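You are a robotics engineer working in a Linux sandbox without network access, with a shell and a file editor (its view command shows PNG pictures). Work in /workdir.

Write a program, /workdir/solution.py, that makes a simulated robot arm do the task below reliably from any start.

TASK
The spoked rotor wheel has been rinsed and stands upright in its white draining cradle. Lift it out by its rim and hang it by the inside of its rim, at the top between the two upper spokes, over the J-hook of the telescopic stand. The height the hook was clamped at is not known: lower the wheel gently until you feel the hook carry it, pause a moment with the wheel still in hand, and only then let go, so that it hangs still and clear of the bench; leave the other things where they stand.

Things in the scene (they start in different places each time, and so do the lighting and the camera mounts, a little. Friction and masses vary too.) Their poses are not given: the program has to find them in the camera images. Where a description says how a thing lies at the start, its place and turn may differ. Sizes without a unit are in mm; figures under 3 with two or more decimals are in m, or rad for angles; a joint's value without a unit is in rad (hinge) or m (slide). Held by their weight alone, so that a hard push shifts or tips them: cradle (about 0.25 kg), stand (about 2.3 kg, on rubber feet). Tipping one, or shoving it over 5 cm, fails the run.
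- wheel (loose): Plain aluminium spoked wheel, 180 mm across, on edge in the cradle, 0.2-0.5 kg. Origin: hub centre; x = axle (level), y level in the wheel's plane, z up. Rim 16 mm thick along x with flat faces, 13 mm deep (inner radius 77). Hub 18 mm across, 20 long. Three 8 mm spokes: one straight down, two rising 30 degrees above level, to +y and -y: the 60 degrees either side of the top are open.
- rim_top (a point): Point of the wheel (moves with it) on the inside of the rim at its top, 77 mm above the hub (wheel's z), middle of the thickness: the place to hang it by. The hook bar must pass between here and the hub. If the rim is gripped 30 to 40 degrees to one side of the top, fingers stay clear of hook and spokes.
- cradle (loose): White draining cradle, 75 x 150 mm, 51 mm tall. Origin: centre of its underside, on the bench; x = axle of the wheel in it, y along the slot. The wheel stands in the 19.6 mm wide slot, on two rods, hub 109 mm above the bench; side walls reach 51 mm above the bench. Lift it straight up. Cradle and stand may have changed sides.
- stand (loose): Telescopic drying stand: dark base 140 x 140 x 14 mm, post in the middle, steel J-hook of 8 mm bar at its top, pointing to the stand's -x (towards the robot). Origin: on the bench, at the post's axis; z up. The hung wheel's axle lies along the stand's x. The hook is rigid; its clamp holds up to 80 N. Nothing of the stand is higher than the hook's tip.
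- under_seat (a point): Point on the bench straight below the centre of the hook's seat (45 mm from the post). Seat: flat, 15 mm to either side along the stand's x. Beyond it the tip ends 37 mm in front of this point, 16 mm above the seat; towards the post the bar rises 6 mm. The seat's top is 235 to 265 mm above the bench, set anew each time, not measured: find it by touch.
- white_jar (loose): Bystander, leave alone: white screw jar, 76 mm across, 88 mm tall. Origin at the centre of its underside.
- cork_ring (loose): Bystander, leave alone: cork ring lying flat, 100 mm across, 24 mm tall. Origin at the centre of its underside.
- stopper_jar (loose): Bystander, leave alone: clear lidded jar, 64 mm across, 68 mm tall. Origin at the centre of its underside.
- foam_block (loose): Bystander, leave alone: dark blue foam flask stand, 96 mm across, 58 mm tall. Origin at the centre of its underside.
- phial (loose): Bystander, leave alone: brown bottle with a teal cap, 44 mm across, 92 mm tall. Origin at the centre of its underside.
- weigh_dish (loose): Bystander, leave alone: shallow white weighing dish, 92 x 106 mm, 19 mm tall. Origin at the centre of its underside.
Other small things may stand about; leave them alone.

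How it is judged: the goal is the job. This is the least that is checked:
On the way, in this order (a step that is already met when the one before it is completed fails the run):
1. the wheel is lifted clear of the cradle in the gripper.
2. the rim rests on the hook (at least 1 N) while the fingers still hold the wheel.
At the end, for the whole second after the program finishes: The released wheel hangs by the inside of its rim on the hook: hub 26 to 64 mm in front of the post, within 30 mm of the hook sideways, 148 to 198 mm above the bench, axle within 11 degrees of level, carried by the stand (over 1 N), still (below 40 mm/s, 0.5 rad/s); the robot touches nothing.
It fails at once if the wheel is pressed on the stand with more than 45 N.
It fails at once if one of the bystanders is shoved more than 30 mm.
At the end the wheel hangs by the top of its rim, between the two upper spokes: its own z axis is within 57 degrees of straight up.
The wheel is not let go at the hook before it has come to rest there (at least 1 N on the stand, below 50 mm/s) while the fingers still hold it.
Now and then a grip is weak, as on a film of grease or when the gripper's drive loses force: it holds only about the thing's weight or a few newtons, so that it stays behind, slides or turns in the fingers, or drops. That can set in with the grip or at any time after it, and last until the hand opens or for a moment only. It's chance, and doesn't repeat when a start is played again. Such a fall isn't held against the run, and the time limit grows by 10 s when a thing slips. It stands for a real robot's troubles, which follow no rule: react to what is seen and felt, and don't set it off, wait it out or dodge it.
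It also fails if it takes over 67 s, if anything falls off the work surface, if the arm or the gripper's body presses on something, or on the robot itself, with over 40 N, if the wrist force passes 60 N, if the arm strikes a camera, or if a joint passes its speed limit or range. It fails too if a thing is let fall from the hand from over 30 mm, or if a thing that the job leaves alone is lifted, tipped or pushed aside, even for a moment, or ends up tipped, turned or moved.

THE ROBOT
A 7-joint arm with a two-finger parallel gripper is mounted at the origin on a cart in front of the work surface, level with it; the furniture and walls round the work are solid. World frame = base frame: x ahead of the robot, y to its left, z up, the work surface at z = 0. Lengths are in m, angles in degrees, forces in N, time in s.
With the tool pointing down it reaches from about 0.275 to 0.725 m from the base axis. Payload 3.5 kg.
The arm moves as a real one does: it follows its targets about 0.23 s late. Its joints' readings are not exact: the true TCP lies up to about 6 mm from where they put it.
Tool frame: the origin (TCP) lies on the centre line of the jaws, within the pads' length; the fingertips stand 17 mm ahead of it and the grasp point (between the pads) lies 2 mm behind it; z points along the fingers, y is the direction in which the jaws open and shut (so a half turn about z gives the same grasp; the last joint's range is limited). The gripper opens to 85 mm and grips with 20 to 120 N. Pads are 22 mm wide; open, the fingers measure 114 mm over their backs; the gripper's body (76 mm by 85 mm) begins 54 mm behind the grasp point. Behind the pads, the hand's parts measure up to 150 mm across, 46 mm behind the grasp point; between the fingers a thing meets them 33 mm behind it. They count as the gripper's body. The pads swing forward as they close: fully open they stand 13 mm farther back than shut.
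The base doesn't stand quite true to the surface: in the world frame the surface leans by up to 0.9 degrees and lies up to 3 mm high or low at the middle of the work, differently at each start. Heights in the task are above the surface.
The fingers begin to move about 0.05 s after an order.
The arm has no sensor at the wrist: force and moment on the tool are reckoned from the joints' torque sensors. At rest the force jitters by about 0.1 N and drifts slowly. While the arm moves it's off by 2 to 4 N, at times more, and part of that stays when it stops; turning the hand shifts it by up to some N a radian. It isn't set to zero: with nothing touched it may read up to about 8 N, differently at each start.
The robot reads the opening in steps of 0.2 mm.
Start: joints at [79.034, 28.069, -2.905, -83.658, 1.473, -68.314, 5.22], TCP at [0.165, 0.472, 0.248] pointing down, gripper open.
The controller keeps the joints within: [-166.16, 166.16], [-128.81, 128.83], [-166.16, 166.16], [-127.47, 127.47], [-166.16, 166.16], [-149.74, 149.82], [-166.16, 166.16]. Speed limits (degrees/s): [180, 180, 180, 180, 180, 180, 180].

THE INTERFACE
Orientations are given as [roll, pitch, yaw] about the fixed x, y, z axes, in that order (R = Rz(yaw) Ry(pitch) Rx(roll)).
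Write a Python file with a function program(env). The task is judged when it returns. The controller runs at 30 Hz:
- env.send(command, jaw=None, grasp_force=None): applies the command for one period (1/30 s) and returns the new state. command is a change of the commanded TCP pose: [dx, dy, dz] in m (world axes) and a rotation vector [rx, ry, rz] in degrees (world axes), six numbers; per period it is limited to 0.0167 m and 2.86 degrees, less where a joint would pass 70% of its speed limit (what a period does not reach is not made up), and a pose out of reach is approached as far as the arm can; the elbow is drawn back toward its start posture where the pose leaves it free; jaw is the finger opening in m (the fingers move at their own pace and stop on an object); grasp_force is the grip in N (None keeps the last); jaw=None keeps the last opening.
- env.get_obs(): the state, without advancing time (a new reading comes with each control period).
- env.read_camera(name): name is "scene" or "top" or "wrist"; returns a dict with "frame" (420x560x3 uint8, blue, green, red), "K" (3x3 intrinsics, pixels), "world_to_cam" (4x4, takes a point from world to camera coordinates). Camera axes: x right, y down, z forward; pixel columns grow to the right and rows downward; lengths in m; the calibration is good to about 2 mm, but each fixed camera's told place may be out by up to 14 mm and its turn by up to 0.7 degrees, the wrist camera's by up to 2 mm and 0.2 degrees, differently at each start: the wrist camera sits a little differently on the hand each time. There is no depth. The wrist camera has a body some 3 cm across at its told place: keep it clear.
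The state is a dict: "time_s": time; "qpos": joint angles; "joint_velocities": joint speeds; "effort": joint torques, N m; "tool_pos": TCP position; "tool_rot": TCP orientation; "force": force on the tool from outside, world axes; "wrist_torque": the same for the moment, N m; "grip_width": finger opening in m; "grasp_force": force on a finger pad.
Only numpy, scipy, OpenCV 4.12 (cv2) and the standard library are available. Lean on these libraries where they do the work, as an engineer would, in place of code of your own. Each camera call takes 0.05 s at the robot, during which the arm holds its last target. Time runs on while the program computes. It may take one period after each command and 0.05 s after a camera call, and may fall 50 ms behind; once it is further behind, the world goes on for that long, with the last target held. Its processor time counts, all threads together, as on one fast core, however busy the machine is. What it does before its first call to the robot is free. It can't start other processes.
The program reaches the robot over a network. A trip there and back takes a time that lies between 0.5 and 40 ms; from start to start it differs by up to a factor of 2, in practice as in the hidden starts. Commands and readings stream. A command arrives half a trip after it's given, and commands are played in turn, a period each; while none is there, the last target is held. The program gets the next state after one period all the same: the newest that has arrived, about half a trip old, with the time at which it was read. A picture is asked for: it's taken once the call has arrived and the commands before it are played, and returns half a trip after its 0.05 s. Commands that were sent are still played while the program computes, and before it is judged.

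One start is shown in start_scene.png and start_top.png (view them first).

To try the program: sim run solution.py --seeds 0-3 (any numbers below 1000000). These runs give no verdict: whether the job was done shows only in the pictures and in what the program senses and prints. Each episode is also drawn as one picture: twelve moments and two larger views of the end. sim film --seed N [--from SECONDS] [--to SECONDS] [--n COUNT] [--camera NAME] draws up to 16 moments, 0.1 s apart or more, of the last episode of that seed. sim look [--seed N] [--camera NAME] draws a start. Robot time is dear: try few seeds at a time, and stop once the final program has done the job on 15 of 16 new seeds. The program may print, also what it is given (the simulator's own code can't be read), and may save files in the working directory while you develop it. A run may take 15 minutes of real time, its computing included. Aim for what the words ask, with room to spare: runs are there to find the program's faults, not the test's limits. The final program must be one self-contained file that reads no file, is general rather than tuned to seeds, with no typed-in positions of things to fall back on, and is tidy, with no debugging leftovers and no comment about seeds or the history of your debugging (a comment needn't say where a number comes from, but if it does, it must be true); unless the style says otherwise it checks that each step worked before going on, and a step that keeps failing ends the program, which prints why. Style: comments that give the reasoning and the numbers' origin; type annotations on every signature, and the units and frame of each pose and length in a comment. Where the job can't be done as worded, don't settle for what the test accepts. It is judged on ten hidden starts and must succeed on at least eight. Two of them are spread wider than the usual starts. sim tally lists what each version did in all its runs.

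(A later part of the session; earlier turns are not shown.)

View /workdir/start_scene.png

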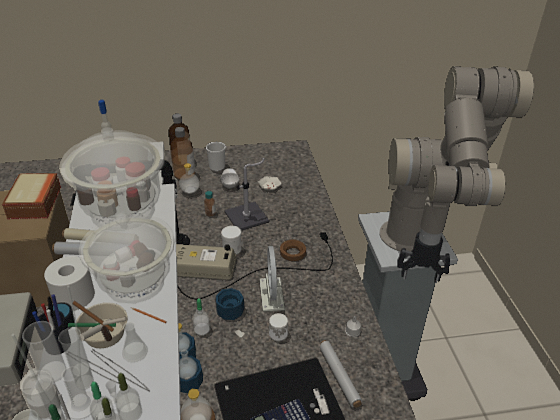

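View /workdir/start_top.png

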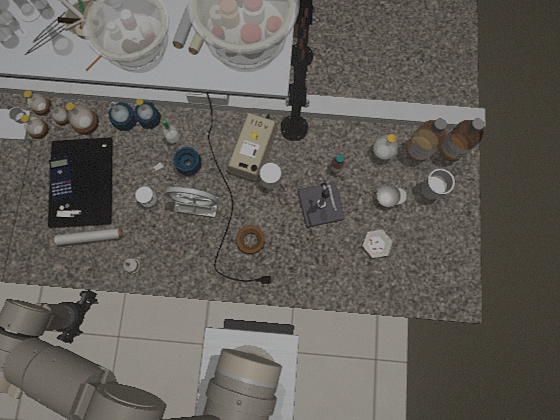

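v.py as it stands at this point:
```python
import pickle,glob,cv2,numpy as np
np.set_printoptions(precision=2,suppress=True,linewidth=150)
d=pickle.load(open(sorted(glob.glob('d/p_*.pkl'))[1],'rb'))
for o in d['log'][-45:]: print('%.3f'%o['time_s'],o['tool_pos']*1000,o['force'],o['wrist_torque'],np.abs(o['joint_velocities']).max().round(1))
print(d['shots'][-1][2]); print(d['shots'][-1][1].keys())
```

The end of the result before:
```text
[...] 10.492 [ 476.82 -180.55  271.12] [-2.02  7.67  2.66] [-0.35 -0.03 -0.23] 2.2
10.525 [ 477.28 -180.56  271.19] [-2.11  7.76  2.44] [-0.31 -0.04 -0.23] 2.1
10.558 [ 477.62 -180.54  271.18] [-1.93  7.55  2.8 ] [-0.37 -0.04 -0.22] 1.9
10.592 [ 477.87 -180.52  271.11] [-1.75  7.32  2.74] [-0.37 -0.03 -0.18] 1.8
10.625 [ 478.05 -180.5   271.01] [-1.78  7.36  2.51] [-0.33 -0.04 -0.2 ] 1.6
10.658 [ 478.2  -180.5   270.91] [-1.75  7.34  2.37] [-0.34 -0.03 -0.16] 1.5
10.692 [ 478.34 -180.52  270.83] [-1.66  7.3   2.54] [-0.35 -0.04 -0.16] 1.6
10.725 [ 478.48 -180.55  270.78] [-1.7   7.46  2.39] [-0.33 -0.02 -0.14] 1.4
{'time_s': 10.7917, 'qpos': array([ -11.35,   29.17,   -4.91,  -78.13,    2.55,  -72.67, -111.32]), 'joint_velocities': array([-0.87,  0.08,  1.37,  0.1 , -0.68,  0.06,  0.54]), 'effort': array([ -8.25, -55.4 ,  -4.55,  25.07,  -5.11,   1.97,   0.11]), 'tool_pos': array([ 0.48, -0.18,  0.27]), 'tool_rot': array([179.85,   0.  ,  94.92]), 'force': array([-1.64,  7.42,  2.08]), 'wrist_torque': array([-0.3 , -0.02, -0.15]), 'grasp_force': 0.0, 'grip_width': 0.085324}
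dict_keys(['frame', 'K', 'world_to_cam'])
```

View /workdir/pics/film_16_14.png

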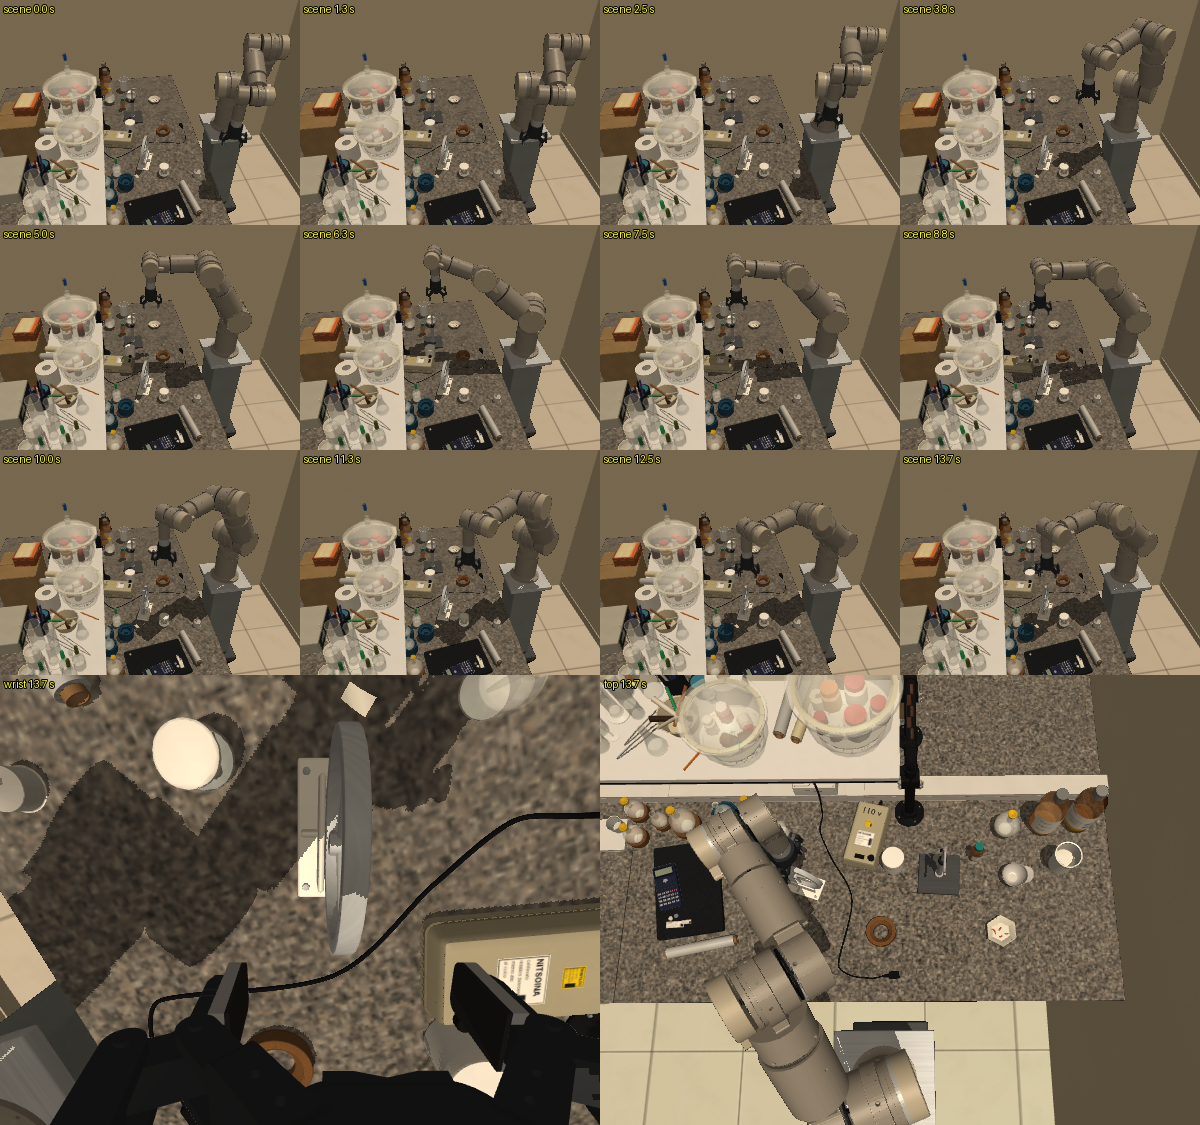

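```bash
cd /workdir; cat > vis.py <<'E'
from __future__ import annotations

from dataclasses import dataclass
from typing import Any, Callable

import cv2
import numpy as np
from scipy.optimize import least_squares
from scipy.spatial.transform import Rotation

cv2.setNumThreads(1)  # processor time of all threads is charged, so threads only add overhead

Array = np.ndarray
Edges = tuple[Array, Array]  # points (m) and unit tangents, both N x 3, in a thing's own frame
Outline = Callable[[Array], Edges]  # the edges seen from an eye point (m, the thing's frame)

# Sizes from the task description (m).
RIM_OUTER, RIM_INNER, RIM_HALF_WIDTH = 0.090, 0.077, 0.008
HUB_RADIUS, HUB_HALF_LENGTH, HUB_IN_CRADLE = 0.009, 0.010, 0.109
BAR_RADIUS = 0.004  # spokes and hook alike
SPOKE_ANGLES = (60.0, -60.0, 180.0)  # degrees from the wheel's z
BASE_HALF, BASE_HEIGHT = 0.070, 0.014
SEAT_FROM_POST, SEAT_LOWEST, SEAT_HIGHEST, TIP_ABOVE_SEAT = 0.045, 0.235, 0.265, 0.016
# The hook's centre line from post to tip (m, hook frame); the bends are read off wrist pictures.
HOOK_LINE = np.array([[0.045, 0, 0.002], [0.027, 0, 0.002], [0.015, 0, -0.004], [-0.015, 0, -0.004],
                      [-0.027, 0, 0.001], [-0.035, 0, 0.012]])
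POST_RADIUS = 0.006


def pose(position: Any = (0, 0, 0), rpy: Any = (0, 0, 0)) -> Array:
    """4x4 pose from a position (m) and roll, pitch, yaw (degrees), both in the parent frame."""
    matrix = np.eye(4)
    matrix[:3, :3] = Rotation.from_euler("xyz", rpy, degrees=True).as_matrix()
    matrix[:3, 3] = position
    return matrix


def transform(matrix: Array, points: Array) -> Array:
    """Points (m, ... x 3) taken through a pose, or through a 3x4 projection."""
    return points @ matrix[:3, :3].T + matrix[:3, 3]


def yaw_of(matrix: Array) -> float:
    """Heading (degrees, parent frame) of a pose's x axis."""
    return float(np.degrees(np.arctan2(matrix[1, 0], matrix[0, 0])))


def sample(image: Array, pixels: Array) -> Array:
    """Bilinear values at an A x B x 2 array of pixels; zero outside the image."""
    return cv2.remap(image, pixels.astype(np.float32), None, cv2.INTER_LINEAR)


class View:
    """One picture and its calibration."""

    def __init__(self, shot: dict[str, Any]) -> None:
        self.frame = shot["frame"]
        self.projection = np.asarray(shot["K"]) @ np.asarray(shot["world_to_cam"])[:3]
        self.eye = np.linalg.inv(shot["world_to_cam"])[:3, 3]  # m, world

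    def project(self, points: Array) -> Array:
        """Pixels of points (m, world)."""
        rays = transform(self.projection, points)
        return rays[..., :2] / rays[..., 2:]

    def at_height(self, pixel: Any, z: float) -> Array:
        """The point (m, world) at height z (m, world) that shows at a pixel."""
        ray = np.linalg.solve(self.projection[:, :3], [*pixel, 1.0])
        return self.eye + ray * (z - self.eye[2]) / ray[2]


class EdgeView(View):
    """A wrist picture with an edge map that discounts the bench's speckle and shadows."""

    def __init__(self, shot: dict[str, Any]) -> None:
        super().__init__(shot)
        # Speckle and shadow change brightness but hardly colour. Whitening the gradients of the log
        # colours by their own (trimmed) covariance therefore leaves the outlines of things.
        logs = cv2.GaussianBlur(cv2.log(self.frame.astype(np.float32) + 30), (0, 0), 0.8)
        steps = cv2.Sobel(logs, -1, 1, 0, scale=1 / 8)[:270:3, ::3].reshape(-1, 3)
        usual = steps
        for _ in range(3):
            whiten = np.linalg.inv(np.linalg.cholesky(np.cov(usual.T) + 1e-7 * np.eye(3)))
            usual = steps[((steps @ whiten.T) ** 2).sum(1) < 11]  # chi-square, 3 dof, 99 %
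        white = cv2.transform(logs, whiten)
        dx, dy = cv2.Sobel(white, -1, 1, 0, scale=1 / 8), cv2.Sobel(white, -1, 0, 1, scale=1 / 8)
        xx, yy, xy = (cv2.transform(a * b, np.ones((1, 3))) for a, b in ((dx, dx), (dy, dy), (dx, dy)))
        # The black fingers hide things, and their own outlines must not be taken for a thing's.
        dark = (cv2.blur(cv2.cvtColor(self.frame, cv2.COLOR_BGR2GRAY), (5, 5)) < 38).astype(np.uint8)
        self.clear = 1 - cv2.dilate(dark, np.ones((9, 9), np.uint8)).astype(np.float32)
        # Edge energy in double-angle form: its dot product with (cos 2a, sin 2a) is the energy across
        # the direction a less that along it, in units of the bench's variance.
        self.energy = cv2.merge([(xx - yy) * self.clear, 2 * xy * self.clear])
        scale = xx + yy + 25
        self.field = self.energy / scale[..., None]  # saturates at about 5 sigma


def stroke(start: Array, end: Array, step: float) -> Edges:
    """A straight edge from start to end, sampled every step (all m, a thing's frame)."""
    length = np.linalg.norm(end - start)
    count = max(2, round(length / step))
    points = start + np.outer((np.arange(count) + 0.5) / count, end - start)
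    return points, np.tile((end - start) / length, (count, 1))


def tube(start: Array, end: Array, radius: float, eye: Array, step: float) -> list[Edges]:
    """The two outlines of a round bar seen from eye (all m, a thing's frame)."""
    side = np.cross(end - start, eye - start)
    side *= radius / np.linalg.norm(side)
    return [stroke(start + s, end + s, step) for s in (side, -side)]


def ring(x: float, radius: float, count: int) -> Edges:
    """A circle about the axle at x (m, wheel frame)."""
    angle = np.linspace(0, 2 * np.pi, count, endpoint=False)
    sin, cos = np.sin(angle), np.cos(angle)
    return np.c_[np.full(count, x), radius * sin, radius * cos], np.c_[np.zeros(count), cos, -sin]


def joined(parts: list[Edges]) -> Edges:
    """Several edges as one list of samples."""
    return np.vstack([p for p, _ in parts]), np.vstack([t for _, t in parts])


def wheel_outline(eye: Array) -> Edges:
    """Edges of rim, spokes and hub that the rim does not hide from eye (m, wheel frame)."""
    parts = [ring(x, r, 90) for x in (-RIM_HALF_WIDTH, RIM_HALF_WIDTH) for r in (RIM_INNER, RIM_OUTER)]
    parts.append(ring(np.copysign(HUB_HALF_LENGTH, eye[0]), HUB_RADIUS, 12))
    for angle in np.radians(SPOKE_ANGLES):
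        along = np.array([0, np.sin(angle), np.cos(angle)])
        parts += tube(0.014 * along, 0.074 * along, BAR_RADIUS, eye, 0.006)
    # Seen edge-on, only the tread's two horizons tell where the wheel is along its plane.
    bearing, spread = np.arctan2(eye[1], eye[2]), np.arccos(min(1.0, RIM_OUTER / np.hypot(*eye[1:])))
    for angle in (bearing - spread, bearing + spread):
        middle, half = RIM_OUTER * np.array([0, np.sin(angle), np.cos(angle)]), np.array([0.007, 0, 0])
        parts.append(stroke(middle - half, middle + half, 0.002))
    points, tangents = joined(parts)
    sight = (eye - points) / np.linalg.norm(eye - points, axis=1, keepdims=True)
    walk = points[:, None] + sight[:, None] * np.arange(0.002, 0.18, 0.003)[:, None]
    radius = np.hypot(walk[..., 1], walk[..., 2])
    hidden = (abs(walk[..., 0]) < RIM_HALF_WIDTH - 1e-4) & (radius > RIM_INNER + 1e-4) & (radius < RIM_OUTER - 1e-4)
    seen = ~hidden.any(1) & (points[:, 2] > -0.045)  # lower down the cradle's edges would confuse
    return points[seen], tangents[seen]


def base_outline(eye: Array) -> Edges:
    """Outline of the stand's base seen from eye (m, stand frame)."""
    parts = []
    for out in np.array([[1.0, 0, 0], [-1, 0, 0], [0, 1, 0], [0, -1, 0]]):
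        # Where a side face shows, its lower edge is the outline.
        middle = BASE_HALF * out + [0, 0, 0.002 if eye @ out > BASE_HALF else BASE_HEIGHT]
        half = 0.066 * np.cross(out, [0, 0, 1])
        parts.append(stroke(middle - half, middle + half, 0.007))
    return joined(parts)


def hook_outline(eye: Array) -> Edges:
    """Outline of the hook and the top of its post seen from eye (m, hook frame)."""
    parts = [edge for a, b in zip(HOOK_LINE, HOOK_LINE[1:]) for edge in tube(a, b, BAR_RADIUS, eye, 0.003)]
    parts += tube(np.array([SEAT_FROM_POST, 0, -0.010]), np.array([SEAT_FROM_POST, 0, -0.055]), POST_RADIUS, eye, 0.005)
    # The rounded tip.
    sight = (eye - HOOK_LINE[-1]) / np.linalg.norm(eye - HOOK_LINE[-1])
    side = np.cross(sight, HOOK_LINE[-1] - HOOK_LINE[-2])
    side /= np.linalg.norm(side)
    ahead = np.cross(side, sight)
    angle = np.linspace(-1.2, 1.2, 7)[:, None]
    parts.append((HOOK_LINE[-1] + BAR_RADIUS * (np.cos(angle) * ahead + np.sin(angle) * side),
                  np.cos(angle) * side - np.sin(angle) * ahead))
    return joined(parts)


def seen_edges(view: EdgeView, outline: Outline, thing: Array) -> tuple[Array, Array, Array]:
    """Edge points (m, thing's frame), their pixels and image normals, for a thing's pose (m, world)."""
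    points, tangents = outline(transform(np.linalg.inv(thing), view.eye))
    pixels = view.project(transform(thing, points))
    along = view.project(transform(thing, points + 1e-4 * tangents)) - pixels
    normals = along[:, ::-1] * [-1, 1] / (np.linalg.norm(along, axis=1, keepdims=True) + 1e-12)
    return points, pixels, normals


def across(field: Array, pixels: Array, normals: Array) -> Array:
    """A double-angle field read at N x M pixels, across the N edges with the given normals."""
    values = sample(field, pixels)
    nx, ny = normals[:, :1], normals[:, 1:]
    return values[..., 0] * (nx * nx - ny * ny) + values[..., 1] * 2 * nx * ny


def grid(spans: Any, step: float) -> Array:
    """Shifts (m, N x 3, the frame of the spans) that fill +-spans (m) along x, y and z."""
    axes = [np.arange(-round(span / step), round(span / step) + 1) * step for span in spans]
    return np.stack(np.meshgrid(*axes), -1).reshape(-1, 3)


def search(views: list[EdgeView], outline: Outline, guesses: list[Array], shifts: Array) -> Array:
    """The pose (m, world) that lies best on the edges, of all guesses (m, world) moved by all shifts (m, world)."""
    fields = [cv2.GaussianBlur(view.field, (0, 0), 1.5) for view in views]
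    best_score, best = -np.inf, guesses[0]
    for guess in guesses:
        score = np.zeros(len(shifts))
        for view, field in zip(views, fields):
            points, _, normals = seen_edges(view, outline, guess)
            rays = transform(view.projection, transform(guess, points)).astype(np.float32)
            rays = rays[:, None] + (shifts @ view.projection[:, :3].T).astype(np.float32)
            score += across(field, rays[..., :2] / rays[..., 2:], normals).mean(0)
        if score.max() > best_score:
            best_score, best = score.max(), pose(shifts[score.argmax()]) @ guess
    return best


def refine(views: list[EdgeView], outline: Outline, guess: Array, freedom: Any) -> tuple[Array, float]:
    """Fit a pose (m, world) to the edges near a guess; also give the share of the outline that was found.

    freedom: expected error of the guess along (m) and about (degrees) the thing's own x, y and z.
    """
    freedom = np.asarray(freedom, float)
    change = np.zeros(6)  # in units of the freedom

    def moved(by: Array) -> Array:
        """The guess (m, world) changed by a multiple of the freedom."""
        return guess @ pose(by[:3] * freedom[:3], by[3:] * freedom[3:])

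    for reach in (4.0, 2.5, 1.5):  # pixels searched to either side of each edge
        offsets = np.arange(-reach - 1, reach + 1.1, 0.25)
        matches, expected = [], 0
        for view in views:
            points, pixels, normals = seen_edges(view, outline, moved(change))
            energy = across(view.energy, pixels[:, None] + offsets[:, None] * normals[:, None], normals)
            peak = (energy >= np.roll(energy, 1, 1)) & (energy > np.roll(energy, -1, 1)) & (abs(offsets) <= reach)
            merit = peak * (energy > 6) * np.sqrt(np.clip(energy, 0, 64)) / (1 + (offsets / reach) ** 2)
            found = merit.max(1) > 0
            edge = (pixels * normals).sum(1) + offsets[merit.argmax(1)]
            matches.append((view, points[found], normals[found], edge[found]))
            expected += sample(view.clear, pixels[:, None]).sum()

        def misses(by: Array) -> Array:
            """Distances (pixels) from the model's edges to those found, then the pull towards the guess."""
            thing = moved(by)
            return np.concatenate([(v.project(transform(thing, p)) * n).sum(1) - e for v, p, n, e in matches] + [by])

        fit = least_squares(misses, change, loss="soft_l1", f_scale=0.5, max_nfev=8)
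        change = fit.x
    return moved(change), float((abs(fit.fun[:-6]) < 1.0).sum() / max(expected, 20))
E
cat > dbg.py <<'E'
def draw(view,items,box=None,z=3):
    im=cv2.resize(view.frame,None,fx=z,fy=z,interpolation=cv2.INTER_CUBIC)
    A=[]
    for o,T in items:
        px=seen_edges(view,o,T)[1];A.append(px)
        for p in px: cv2.circle(im,tuple(int(round(c*16)) for c in (p+.5)*z-.5),20,(0,0,255),-1,cv2.LINE_AA,4)
    if box is None: return im
    A=np.vstack(A);c=(A.min(0)+A.max(0))/2
    return cv2.getRectSubPix(im,(box[0]*z,box[1]*z),tuple(float(a) for a in np.clip(c,0,[559,419])*z))
E
cat > v.py <<'E'
from vis import *
exec(open('dbg.py').read())
import pickle,glob,time
np.set_printoptions(precision=1,suppress=True)
def pr(n,T,q): print(n,T[:3,3]*1000,Rotation.from_matrix(T[:3,:3]).as_euler('xyz',degrees=True),round(q,2),round(time.process_time()-t,2))
rows=[]
for f in sorted(glob.glob('d/p_*.pkl')):
    d=pickle.load(open(f,'rb'));t=time.process_time()
    V=[EdgeView(s[1]) for s in d['shots']]
    S=pose(d['s'][1],(0,0,d['s'][2]));W=pose(d['w'][1]+[0,0,.109],(0,0,d['w'][2]));pr('S0',S,0)
    S=search(V[:2],base_outline,[S@pose(rpy=(0,0,a)) for a in range(-9,10,3)],grid((.044,.044,0),.004))
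    S,q=refine(V[:2],base_outline,S,(.01,.01,.005,.3,.3,3));pr('S',S,q)
    H=search(V[:2],hook_outline,[pose(transform(S,np.array([-.045,0,.25])),(0,0,yaw_of(S)))],grid((.008,.008,.024),.002))
    H,q=refine(V[:2],hook_outline,H,(.005,.005,.005,.3,.3,.3));pr('H',H,q); print(transform(np.linalg.inv(S),H[:3,3])*1000)
    pr('W0',W,0)
    W=search(V[2:],wheel_outline,[W@pose(rpy=(0,0,a)) for a in range(-9,10,3)],grid((.044,.044,0),.004))
    W,q=refine(V[2:],wheel_outline,W,(.01,.01,.005,2,1,3));pr('W',W,q)
    rows.append(np.hstack([draw(v,[(base_outline,S),(hook_outline,H)],(160,180)) for v in V[:2]]+[draw(v,[(wheel_outline,W)],(120,180)) for v in V[2:]]))
cv2.imwrite('t.png',np.vstack(rows))
E
OMP_NUM_THREADS=1 OPENBLAS_NUM_THREADS=1 python3 v.py
```

View /workdir/t.png

```text
S0 [472.3 347.7   0. ] [ 0.  0. 10.] 0 0.16
S [470.6 339.7  -5.5] [ 0.  -0.  12.8] 0.94 0.22
H [423.7 330.1 257.1] [-0.1 -0.  12.6] 0.87 0.27
[-47.6   1.3 262.6]
W0 [ 438.8 -151.   109. ] [0. 0. 0.] 0 0.27
W [ 438.9 -164.7  110.8] [ 0.  -0.7  1.4] 0.67 0.43
S0 [561.4 254.5   0. ] [  0.   0. -15.] 0 0.08
S [549.3 244.8  -1.9] [  0.3   0.  -17.5] 0.9 0.15
H [506.6 255.8 250.9] [  0.3   0.3 -17.5] 0.83 0.2
[-44.2  -1.1 252.8]
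W0 [ 473.4 -132.3  109. ] [0. 0. 5.] 0 0.2
W [ 460.7 -143.2  111.3] [ 0.7 -0.1  2.5] 0.77 0.37
S0 [ 664.8 -169.1    0. ] [ 0.  0. -5.] 0 0.09
S [ 667.8 -190.8   -2.6] [-0.  -0.1 -4. ] 0.88 0.16
H [ 620.4 -186.5  264.6] [-0.1 -0.  -4.3] 0.71 0.21
[-47.4   1.  267.2]
W0 [629.7 298.1 109. ] [  0.   0. -20.] 0 0.21
W [638.3 281.4 106.4] [  0.3  -0.5 -20.2] 0.63 0.37
S0 [ 472.4 -322.5    0. ] [ 0.  0. -5.] 0 0.07
S [ 478.2 -337.4   -9.3] [ 0.1 -0.1 -5.7] 0.9 0.14
H [ 432.5 -334.4  258.7] [-0.   0.2 -6.1] 0.81 0.19
[-45.5  -1.  268. ]
W0 [559.1 308.9 109. ] [  0.   0. -10.] 0 0.19
W [560.9 299.3 110.3] [  0.9  -0.2 -10.9] 0.68 0.36
```

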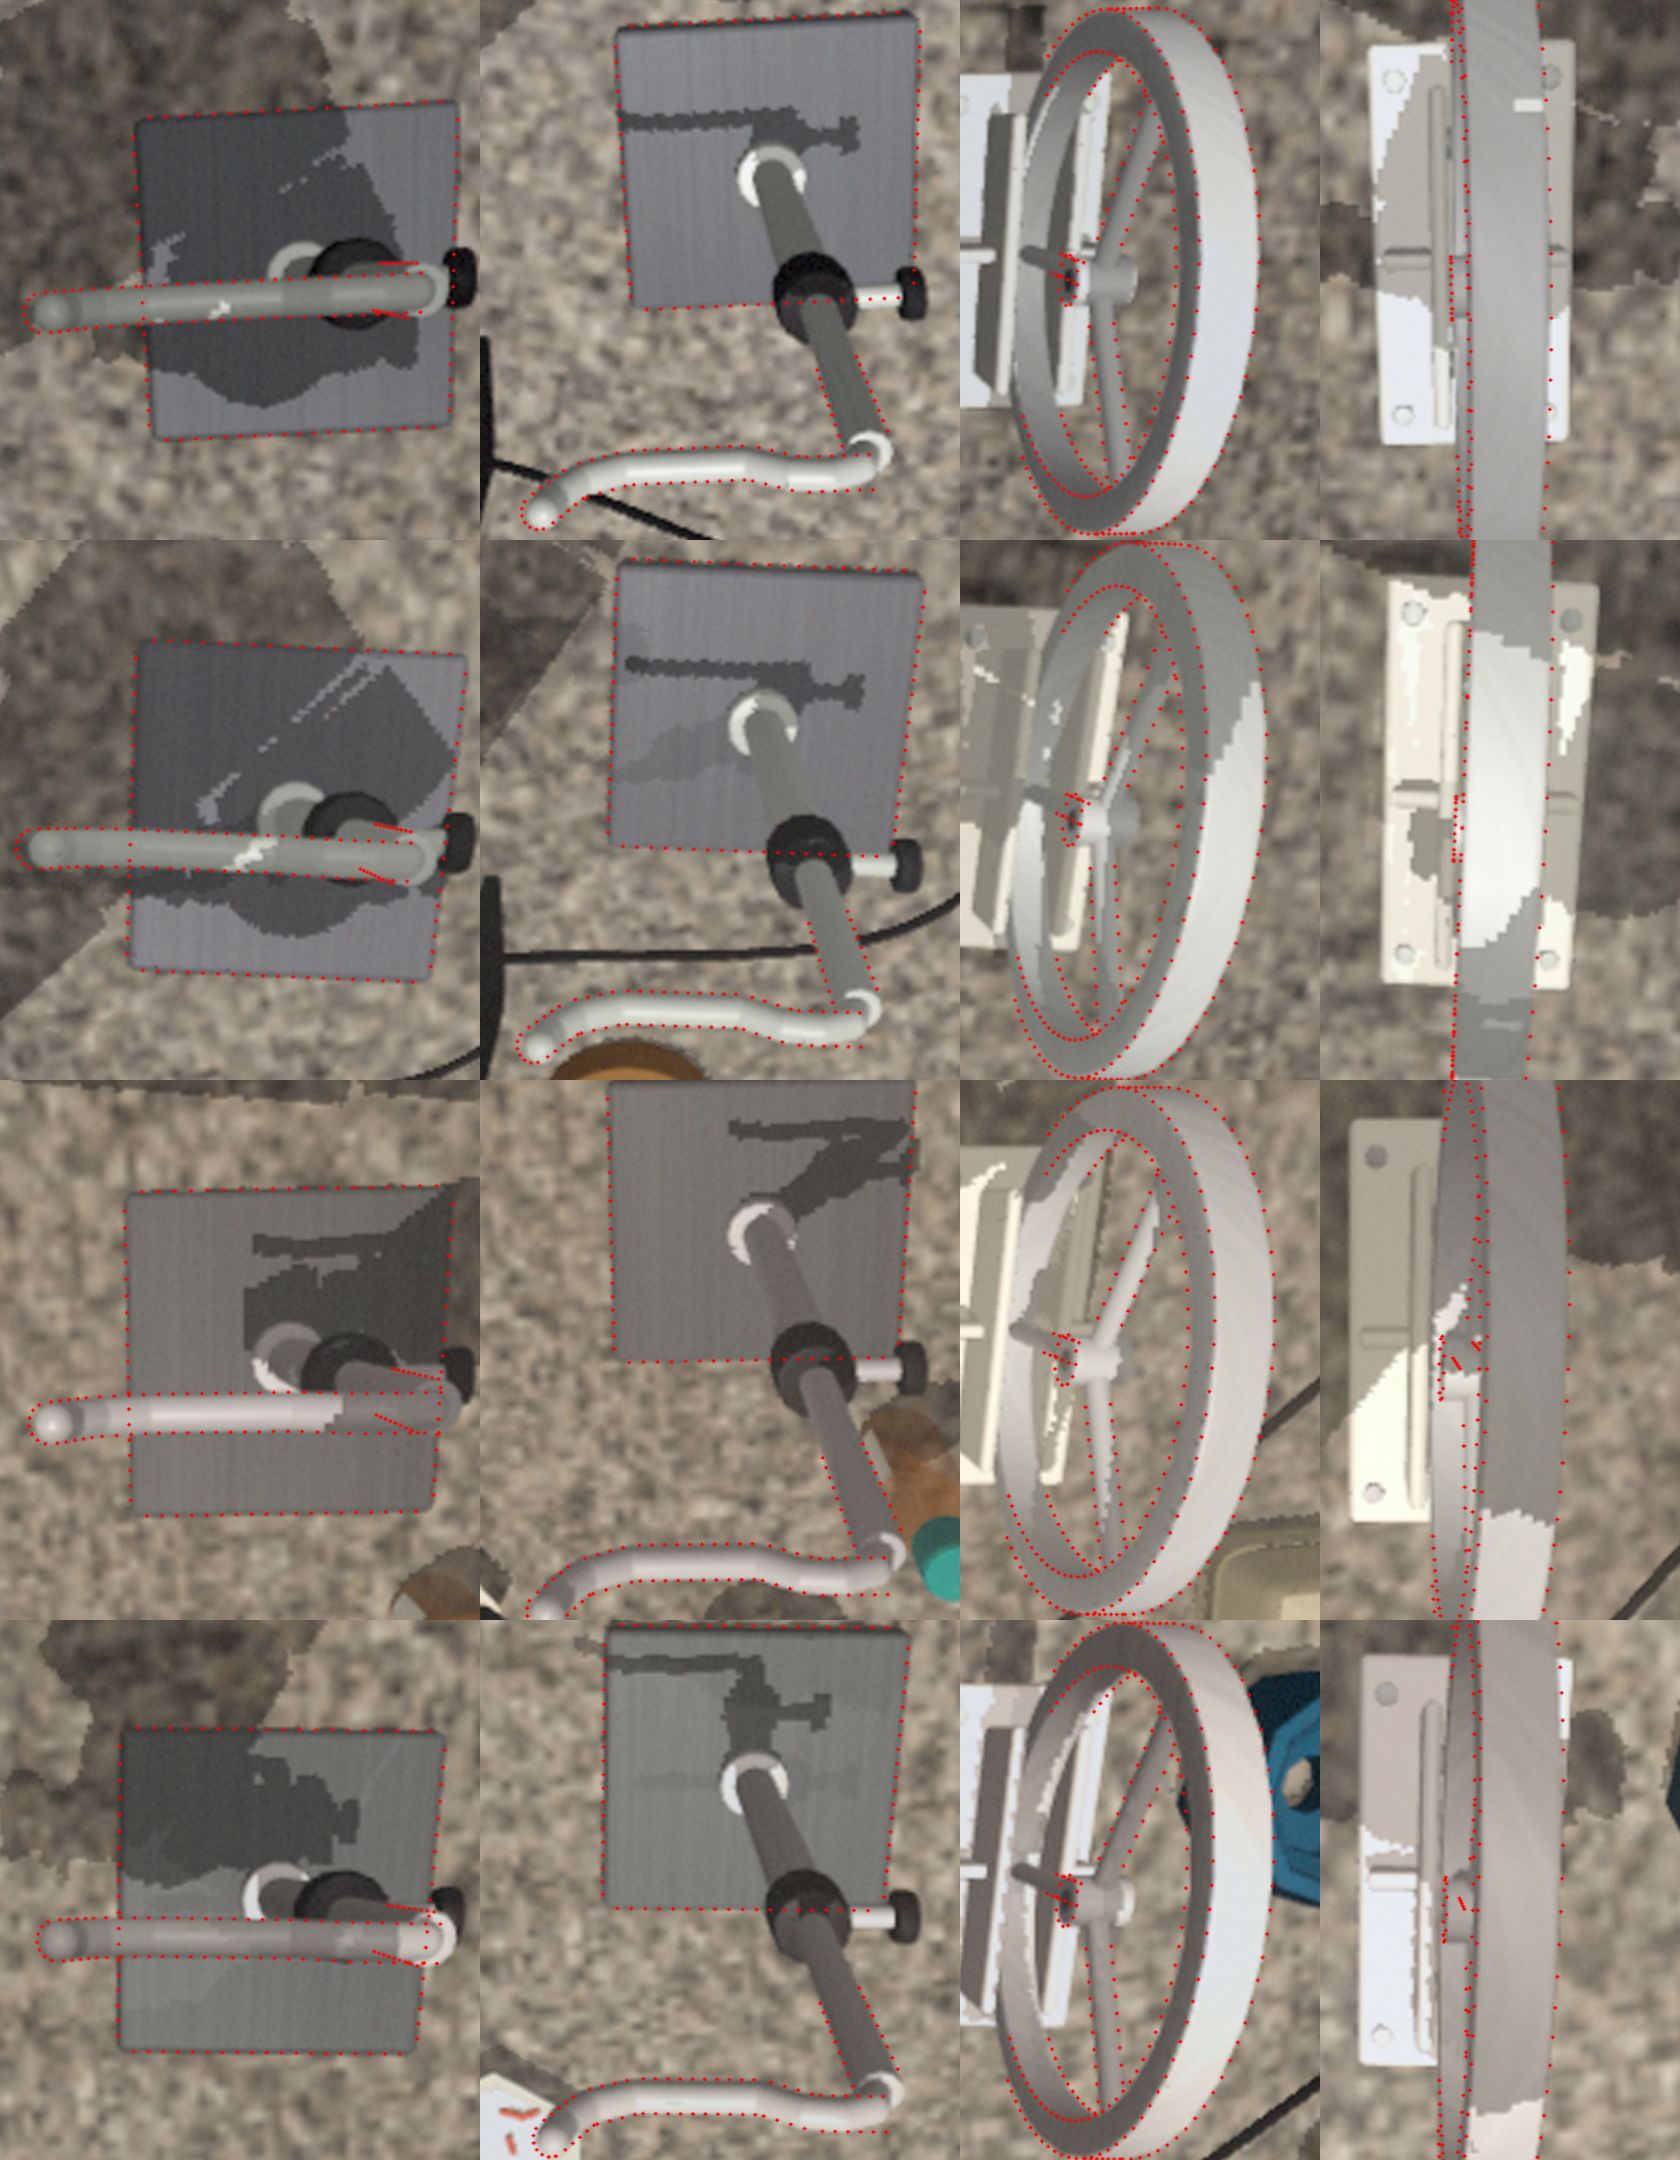

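```bash
cd /workdir; cat > coarse.py <<'E'


def box(low: Any, high: Any) -> Array:
    """The eight corners of a box (m, a thing's frame)."""
    return np.array([[x, y, z] for x in (low[0], high[0]) for y in (low[1], high[1]) for z in (low[2], high[2])], float)


def wheel_and_cradle_solids() -> Array:
    """Convex pieces of the cradle's foot and the wheel in it (m, cradle frame)."""
    hub = (0, 0, HUB_IN_CRADLE)
    piece = box((-RIM_HALF_WIDTH, -0.017, RIM_INNER - 0.001), (RIM_HALF_WIDTH, 0.017, RIM_OUTER - 0.001))
    spoke = box((-BAR_RADIUS, -BAR_RADIUS, 0), (BAR_RADIUS, BAR_RADIUS, RIM_INNER))
    return np.array([transform(pose(hub, (a, 0, 0)), piece) for a in np.arange(0, 360, 22.5)]
                    + [transform(pose(hub, (a, 0, 0)), spoke) for a in SPOKE_ANGLES]
                    + [box((-0.0375, -0.075, 0), (0.0375, 0.075, 0.008))])


def stand_solids() -> Array:
    """Convex pieces of the stand: base and post (m, stand frame)."""
    return np.array([box((-BASE_HALF, -BASE_HALF, 0), (BASE_HALF, BASE_HALF, BASE_HEIGHT)),
                     box((-0.008, -0.008, 0), (0.008, 0.008, SEAT_LOWEST))])


def match_silhouette(view: View, cue: Array, bench: Array, solids: Array) -> list[Array]:
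    """Poses (m, world) on the bench, best first, where the solids' silhouette matches a cue map."""
    half, slack, blob = 40, 22, 29  # pixels: template, search round a blob, and a blob (about 0.1 m)
    blobs = cv2.blur(cue, (blob, blob)) * bench
    matches = []
    for _ in range(8):
        centre = cv2.minMaxLoc(blobs)[3]
        cv2.circle(blobs, centre, blob, 0, -1)
        place = view.at_height(centre, 0.0)
        window = cv2.getRectSubPix(cue, (2 * (half + slack) + 1,) * 2, centre)
        for yaw in range(-60, 61, 6):
            template = np.zeros((2 * half + 1,) * 2, np.uint8)
            corners = view.project(transform(pose(place, (0, 0, yaw)), solids)) - centre + half
            for piece in (corners * 16).astype(np.int32):
                cv2.fillConvexPoly(template, cv2.convexHull(piece), 255, cv2.LINE_AA, 4)
            _, score, _, at = cv2.minMaxLoc(cv2.matchTemplate(window, template.astype(np.float32), cv2.TM_CCOEFF_NORMED))
            matches.append((score, view.at_height(np.add(centre, at) - slack, 0.0), yaw))
    places: list[Array] = []
    for _, place, yaw in sorted(matches, key=lambda match: -match[0]):
        if all(np.linalg.norm(place - other[:3, 3]) > 0.07 for other in places):
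            places.append(pose(place, (0, 0, yaw)))
            if len(places) == 3:
                break
    return places


def survey(view: View) -> tuple[list[Array], list[Array]]:
    """Likely poses (m, world) of the cradle and of the stand in the top picture, best first."""
    bench = np.zeros(view.frame.shape[:2], np.uint8)
    reachable = np.array([[0.30, -0.48, 0], [0.30, 0.48, 0], [0.73, 0.48, 0], [0.73, -0.48, 0]])  # m, world
    cv2.fillConvexPoly(bench, view.project(reachable).astype(np.int32), 1)
    # Grey things are bluer than the brown bench, in shadow as well as in light.
    colours = cv2.GaussianBlur(view.frame.astype(np.float32), (0, 0), 0.8) + 4
    blue, bright = np.log(colours[..., 0] / colours[..., 2]), np.log(colours.mean(2))
    blue -= np.median(blue[bench > 0])
    bright -= np.median(bright[bench > 0])
    light_grey = np.interp(blue, (0.02, 0.07), (0, 1)) * np.interp(bright, (-0.1, 0.2), (0, 1))
    dark_grey = np.interp(blue, (0.06, 0.14, 0.40, 0.55), (0, 1, 1, 0)) * np.interp(bright, (0.2, 0.45), (1, 0))
    return (match_silhouette(view, light_grey.astype(np.float32), bench, wheel_and_cradle_solids()),
            match_silhouette(view, dark_grey.astype(np.float32), bench, stand_solids()))
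E
cat > act1.py <<'E'


def tool_pose(o): return pose(o["tool_pos"], o["tool_rot"])
def diff(a,b):
    return np.r_[b[:3,3]-a[:3,3], Rotation.from_matrix(b[:3,:3]@a[:3,:3].T).as_rotvec(degrees=True)]
class Arm:
    def __init__(s,env):
        s.env=env; s.o=env.get_obs(); s.target=tool_pose(s.o)
    @property
    def tool(s): return tool_pose(s.o)
    def step(s,d=np.zeros(6),jaw=None,f=None):
        s.o=s.env.send(d,jaw=jaw,grasp_force=f)
        T=s.target.copy(); T[:3,3]+=d[:3]; T[:3,:3]=Rotation.from_rotvec(d[3:],degrees=True).as_matrix()@T[:3,:3]; s.target=T
    def wait(s,t,jaw=None,f=None):
        for _ in range(round(t*30)): s.step(jaw=jaw,f=f)
    def move(s,T,v=.35,jaw=None):
        d=diff(s.target,T)
        n=int(30*max(1.57*np.linalg.norm(d[:3])/v,1.57*np.linalg.norm(d[3:])/70,.4))
        for k in np.diff((1-np.cos(np.linspace(0,np.pi,n+1)))/2): s.step(d*k,jaw)
    def trim(s):
        s.wait(.6); T=s.target; s.target=s.tool; s.move(T); s.wait(.3)
    def look(s):
        return EdgeView(s.env.read_camera('wrist'))
def reach(T):
    T=T.copy(); p=T[:3,3]; r=np.sqrt(.745**2-(p[2]+.03)**2); p[:2]*=min(1,r/np.hypot(*p[:2])); return T
def program(env):
    np.set_printoptions(precision=1,suppress=True)
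    def pr(n,T,q=0): print('%.1f'%arm.o['time_s'],n,T[:3,3]*1000,Rotation.from_matrix(T[:3,:3]).as_euler('xyz',degrees=True),round(q,2))
    arm=Arm(env)
    top=View(env.read_camera('top'))
    arm.move(pose((0,0,.09))@arm.target)
    w,s=survey(top); W=w[0]@pose((0,0,.109)); S=s[0]
    D=(180,0,90)
    V=[]
    for p in ((-.04,.06,.335),(-.04,-.075,.335)):
        arm.move(reach(S@pose(p,D))); arm.wait(.4); V.append(arm.look())
    S=search(V,base_outline,[S@pose(rpy=(0,0,a)) for a in range(-9,10,3)],grid((.044,.044,0),.004))
    S,q=refine(V,base_outline,S,(.01,.01,.005,.3,.3,3));pr('S',S,q)
    H=search(V,hook_outline,[pose(transform(S,np.array([-.045,0,.25])),(0,0,yaw_of(S)))],grid((.008,.008,.024),.002))
    H,q=refine(V,hook_outline,H,(.005,.005,.005,.3,.3,.3));pr('H',H,q)
    H=pose(H[:3,3],(0,0,yaw_of(H)))
    V=[]
    for p in ((-.12,-.035,.226),(-.01,-.048,.16)):
        arm.move(reach(W@pose(p,D))); arm.wait(.4); V.append(arm.look())
    W=search(V,wheel_outline,[W@pose(rpy=(0,0,a)) for a in range(-9,10,3)],grid((.044,.044,0),.004))
    W,q=refine(V,wheel_outline,W,(.01,.01,.005,2,1,3));pr('W',W,q)
    W=pose(W[:3,3],(0,0,yaw_of(W)))
    G=W@pose((0,-.048,.0664),D)
    arm.move(pose((0,0,.05))@G,jaw=.05); arm.move(G,.15); arm.trim()
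    arm.wait(.8,jaw=0,f=100)
    hold=np.linalg.inv(arm.tool)@W; pr('hold',hold); print(arm.o['grip_width'],arm.o['grasp_force'])
    def check(n):
        v=arm.look()
        T,q=refine([v],wheel_outline,arm.tool@hold,(.002,.002,.002,1,1,1)); pr(n,np.linalg.inv(arm.tool)@T,q)
        return v,np.linalg.inv(arm.tool)@T
    _,hold=check('closed')
    arm.move(pose((0,0,.06))@arm.target,.12); arm.wait(.3); check('lifted')
    ih=np.linalg.inv(hold)
    side=np.sign(transform(np.linalg.inv(H),W[:3,3])[1])
    arm.move(H@pose((-.09,.16*side,-.03))@ih,.25)
    arm.move(H@pose((-.07,0,-.047))@ih,.25); arm.trim()
    v,_=check('front'); T,q=refine([v],hook_outline,H,(.002,.002,.001,.1,.1,.3)); pr('H',T,q)
    arm.move(H@pose((0,0,-.047))@ih,.08)
    arm.move(H@pose((0,0,-.068))@ih,.05); arm.trim()
    v,_=check('over'); T,q=refine([v],hook_outline,H,(.002,.002,.001,.1,.1,.3)); pr('H',T,q)
    F=[]
    for i in range(150):
        arm.step(np.r_[0,0,-.005/30,0,0,0]); F.append(arm.o['force'][2])
        if i>15 and F[-1]-np.median(F[-15:-5])>3: break
    pr('touch',np.linalg.inv(H)@arm.tool@hold)
    arm.move(pose((0,0,.001))@arm.target)
    arm.wait(1); check('rest')
    for j in np.linspace(.018,.045,20): arm.step(jaw=j)
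    arm.wait(.3);check('open')
    arm.move(pose((0,0,.07))@arm.target,.12)
    for i in range(4): arm.wait(.15);v=arm.look(); T,q=refine([v],wheel_outline,H@pose((0,0,-.077)),(.004,.004,.004,3,2,3));pr('end',np.linalg.inv(H)@T,q)
E
cat > rec.py <<'E'


_program=program
def program(env):
    import pickle,time,os
    log=[];shots=[]
    class E:
        def send(s,c,jaw=None,grasp_force=None):
            o=env.send(c,jaw=jaw,grasp_force=grasp_force);log.append((np.array(c),jaw,o));return o
        def get_obs(s): return env.get_obs()
        def read_camera(s,n):
            c=env.read_camera(n);shots.append((n,c,env.get_obs()));return c
    name='/workdir/d/r_%d_%d.pkl'%(time.time()*1000,os.getpid())
    print(name)
    try: _program(E())
    finally: pickle.dump(dict(log=log,shots=shots),open(name,'wb'))
E
cat vis.py coarse.py act1.py rec.py > dev.py; time sim run dev.py --seeds 0-3
```

```text
seed 0: ran (29.07 s, 1.7 s of it while the program computed)
  peaks (forces smoothed over 0.04 s; joint_speed as a share of its limit): {'wrist_N': 6.11, 'joint_speed': 0.26}
  printed:
    /workdir/d/r_1799222619840_1340.pkl
    4.9 S [559.4 241.9   1.8] [  0.4  -0.  -10.4] 0.94
    4.9 H [514.8 246.9 250.1] [  0.1   0.3 -10.3] 0.79
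    8.3 W [ 583.9 -250.   110.6] [  0.5  -0.3 -24.4] 0.54
    11.5 hold [48.7 -0.2 66.6] [-180.   -0.   90.] 0
    0.01411 97.967189848423
    11.5 closed [47.4 -0.8 68.7] [180.   -0.3  90.4] 0.33
    12.7 lifted [47.3 -1.  68.3] [179.9  -0.2  90.3] 0.38
    17.5 front [46.1 -0.6 70.4] [-179.7   -0.5   90.4] 0.4
    17.5 H [516.7 246.5 250. ] [  0.    0.  -10.4] 0.76
    21.0 over [46.  -0.7 70.3] [-179.8   -0.5   90.5] 0.41
    21.0 H [516.6 246.2 250. ] [  0.   -0.  -10.5] 0.56
    23.4 touch [  0.2   0.1 -78.2] [ 0. -0.  0.] 0
    24.8 rest [46.6 -0.7 70.1] [179.9  -0.6  90.5] 0.36
    25.9 open [45.2 -0.3 69.5] [-179.8   -0.5   90.2] 0.36
    27.0 end [ -0.2   1.3 -76.7] [-1.2  0.   0.2] 0.45
    27.2 end [ -0.    1.9 -78.8] [-1.5  0.2  0.2] 0.49
    27.4 end [ -0.2   0.1 -77.2] [-2.1  0.1  0.2] 0.49
    27.6 end [ -0.3  -0.4 -76.9] [-0.9  0.1  0.2] 0.5
seed 1: ran (27.52 s, 1.47 s of it while the program computed)
  peaks (forces smoothed over 0.04 s; joint_speed as a share of its limit): {'wrist_N': 6.39, 'joint_speed': 0.36}
  printed:
    /workdir/d/r_1799222619780_1339.pkl
    4.5 S [575.9 305.7  -4.7] [ 0.1  0.1 -3.5] 0.88
    4.5 H [533.7 307.3 258.5] [-0.   0.8 -3.6] 0.84
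    8.2 W [ 510.6 -135.9  108.8] [ 0.   0.3 21.6] 0.61
    11.3 hold [48.2 -0.  65.6] [-180.     0.1   90.1] 0
    0.014276 98.07285536080599
    11.3 closed [50.4 -1.5 63.7] [179.9  -0.8  90.2] 0.27
    12.5 lifted [51.5 -2.5 61.5] [179.8  -1.2  90.4] 0.34
    16.8 front [50.1 -2.5 63.5] [178.8  -1.4  90.6] 0.4
    16.8 H [536.1 307.  258.7] [ 0.  -0.  -3.6] 0.77
    20.3 over [49.9 -2.3 63.8] [179.8  -1.3  90.5] 0.35
    20.3 H [533.8 307.  258.6] [ 0.  -0.  -3.5] 0.54
    21.9 touch [  0.    0.5 -74.2] [ 0. -0.  0.] 0
    23.3 rest [51.3 -2.5 62.4] [180.   -1.3  90.3] 0.33
    24.4 open [51.8 -2.5 62.9] [179.8  -1.3  91.4] 0.31
    25.5 end [ -1.9   1.4 -77. ] [ 0.6  0.3 -0.2] 0.56
    25.7 end [ -1.7   1.4 -77.5] [ 0.2  0.3 -0.2] 0.6
    25.9 end [ -2.3  -0.9 -78. ] [-0.6  0.7 -0.2] 0.53
    26.1 end [ -2.2  -0.2 -77.6] [-0.   0.6 -0.2] 0.57
seed 2: ran (27.53 s, 1.57 s of it while the program computed)
  peaks (forces smoothed over 0.04 s; joint_speed as a share of its limit): {'wrist_N': 6.9, 'joint_speed': 0.39}
  printed:
    /workdir/d/r_1799222620032_1338.pkl
    4.7 S [548.6 261.7  -1.6] [ 0.2 -0.2 15.4] 0.93
    4.7 H [502.8 246.2 249.6] [ 1.  -0.2 15.4] 0.9
    8.2 W [ 546.  -256.   106.9] [  1.   -0.4 -26.8] 0.64
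    11.3 hold [47.6 -0.2 66.8] [180.   -0.1  90. ] 0
    0.014276 98.04953408427536
    11.3 closed [48.4 -0.9 65.7] [-179.2   -0.1   90.2] 0.5
    12.5 lifted [49.5 -1.2 63.4] [-175.9   -0.1   90. ] 0.54
    17.0 front [47.8 -0.9 66.2] [-178.9   -0.1   90.2] 0.48
    17.0 H [503.6 245.8 249.7] [ 0.   0.  15.5] 0.68
    20.5 over [49.5 -1.  63.6] [-178.2    0.    89.9] 0.55
    20.5 H [504.5 246.3 250. ] [ 0.  -0.  15.1] 0.61
    22.0 touch [  0.3   0.1 -73.9] [ 0. -0.  0.] 0
    23.4 rest [49.6 -1.  64. ] [-177.7   -0.1   90. ] 0.5
    24.5 open [48.7 -0.4 64.4] [-176.9    0.3   90. ] 0.55
    25.6 end [  1.7   1.7 -79. ] [-1.5 -0.6 -0.1] 0.7
    25.8 end [  1.5   1.1 -78.9] [ 0.1 -0.6 -0.1] 0.66
    26.0 end [  1.5  -0.8 -77.2] [-0.1 -0.7  0. ] 0.63
    26.2 end [  1.6   0.  -77.3] [-0.5 -0.7  0.1] 0.64
seed 3: ran (30.35 s, 1.06 s of it while the program computed)
  peaks (forces smoothed over 0.04 s; joint_speed as a share of its limit): {'wrist_N': 7.13, 'joint_speed': 0.41}
  printed:
    /workdir/d/r_1799222619781_1337.pkl
    5.8 S [ 505.3 -222.3   -6.9] [ 0.1 -0.2  4.4] 0.96
    5.8 H [ 456.7 -225.7  234. ] [ 0.  -0.2  4.4] 0.85
    9.7 W [604.4 261.4 109.3] [ 0.5 -1.2  2.8] 0.5
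    12.9 hold [48.3 -0.  66.1] [-180.     0.    89.9] 0
    0.014276 97.82789271790534
    12.9 closed [47.2 -1.1 66.9] [180.    0.   90.4] 0.34
    14.1 lifted [46.6 -1.5 66.8] [180.   -0.1  90.6] 0.33
    19.0 front [47.  -1.2 66.6] [179.9   0.1  90.3] 0.36
    19.0 H [ 457.1 -225.9  233.9] [-0.  0.  4.] 0.68
    22.4 over [47.3 -1.  66. ] [179.9   0.3  90.1] 0.36
    22.4 H [ 456.5 -226.4  230.2] [-0.  0.  4.] 0.54
    24.8 touch [  0.1  -0.1 -77.9] [-0. -0.  0.] 0
    26.2 rest [49.  -1.2 64.4] [179.9   0.4  90.2] 0.39
    27.2 open [47.2  0.2 63.7] [180.    1.4  90. ] 0.4
    28.3 end [  1.8   0.4 -77.7] [ 0.  -1.   0.3] 0.51
    28.5 end [  2.    1.9 -77.4] [-0.2 -1.2  0.4] 0.49
    28.7 end [  1.9  -0.1 -77.6] [-0.  -1.1  0.4] 0.49
    28.9 end [  1.9  -1.4 -77. ] [ 0.  -1.1  0.4] 0.49
seed 0 drawn, picture: /workdir/pics/film_20_0.png
seed 1 drawn, picture: /workdir/pics/film_20_1.png
seed 2 drawn, picture: /workdir/pics/film_20_2.png
seed 3 drawn, picture: /workdir/pics/film_20_3.png
4 run

real	1m53.153s
user	0m0.044s
sys	0m0.004s
```

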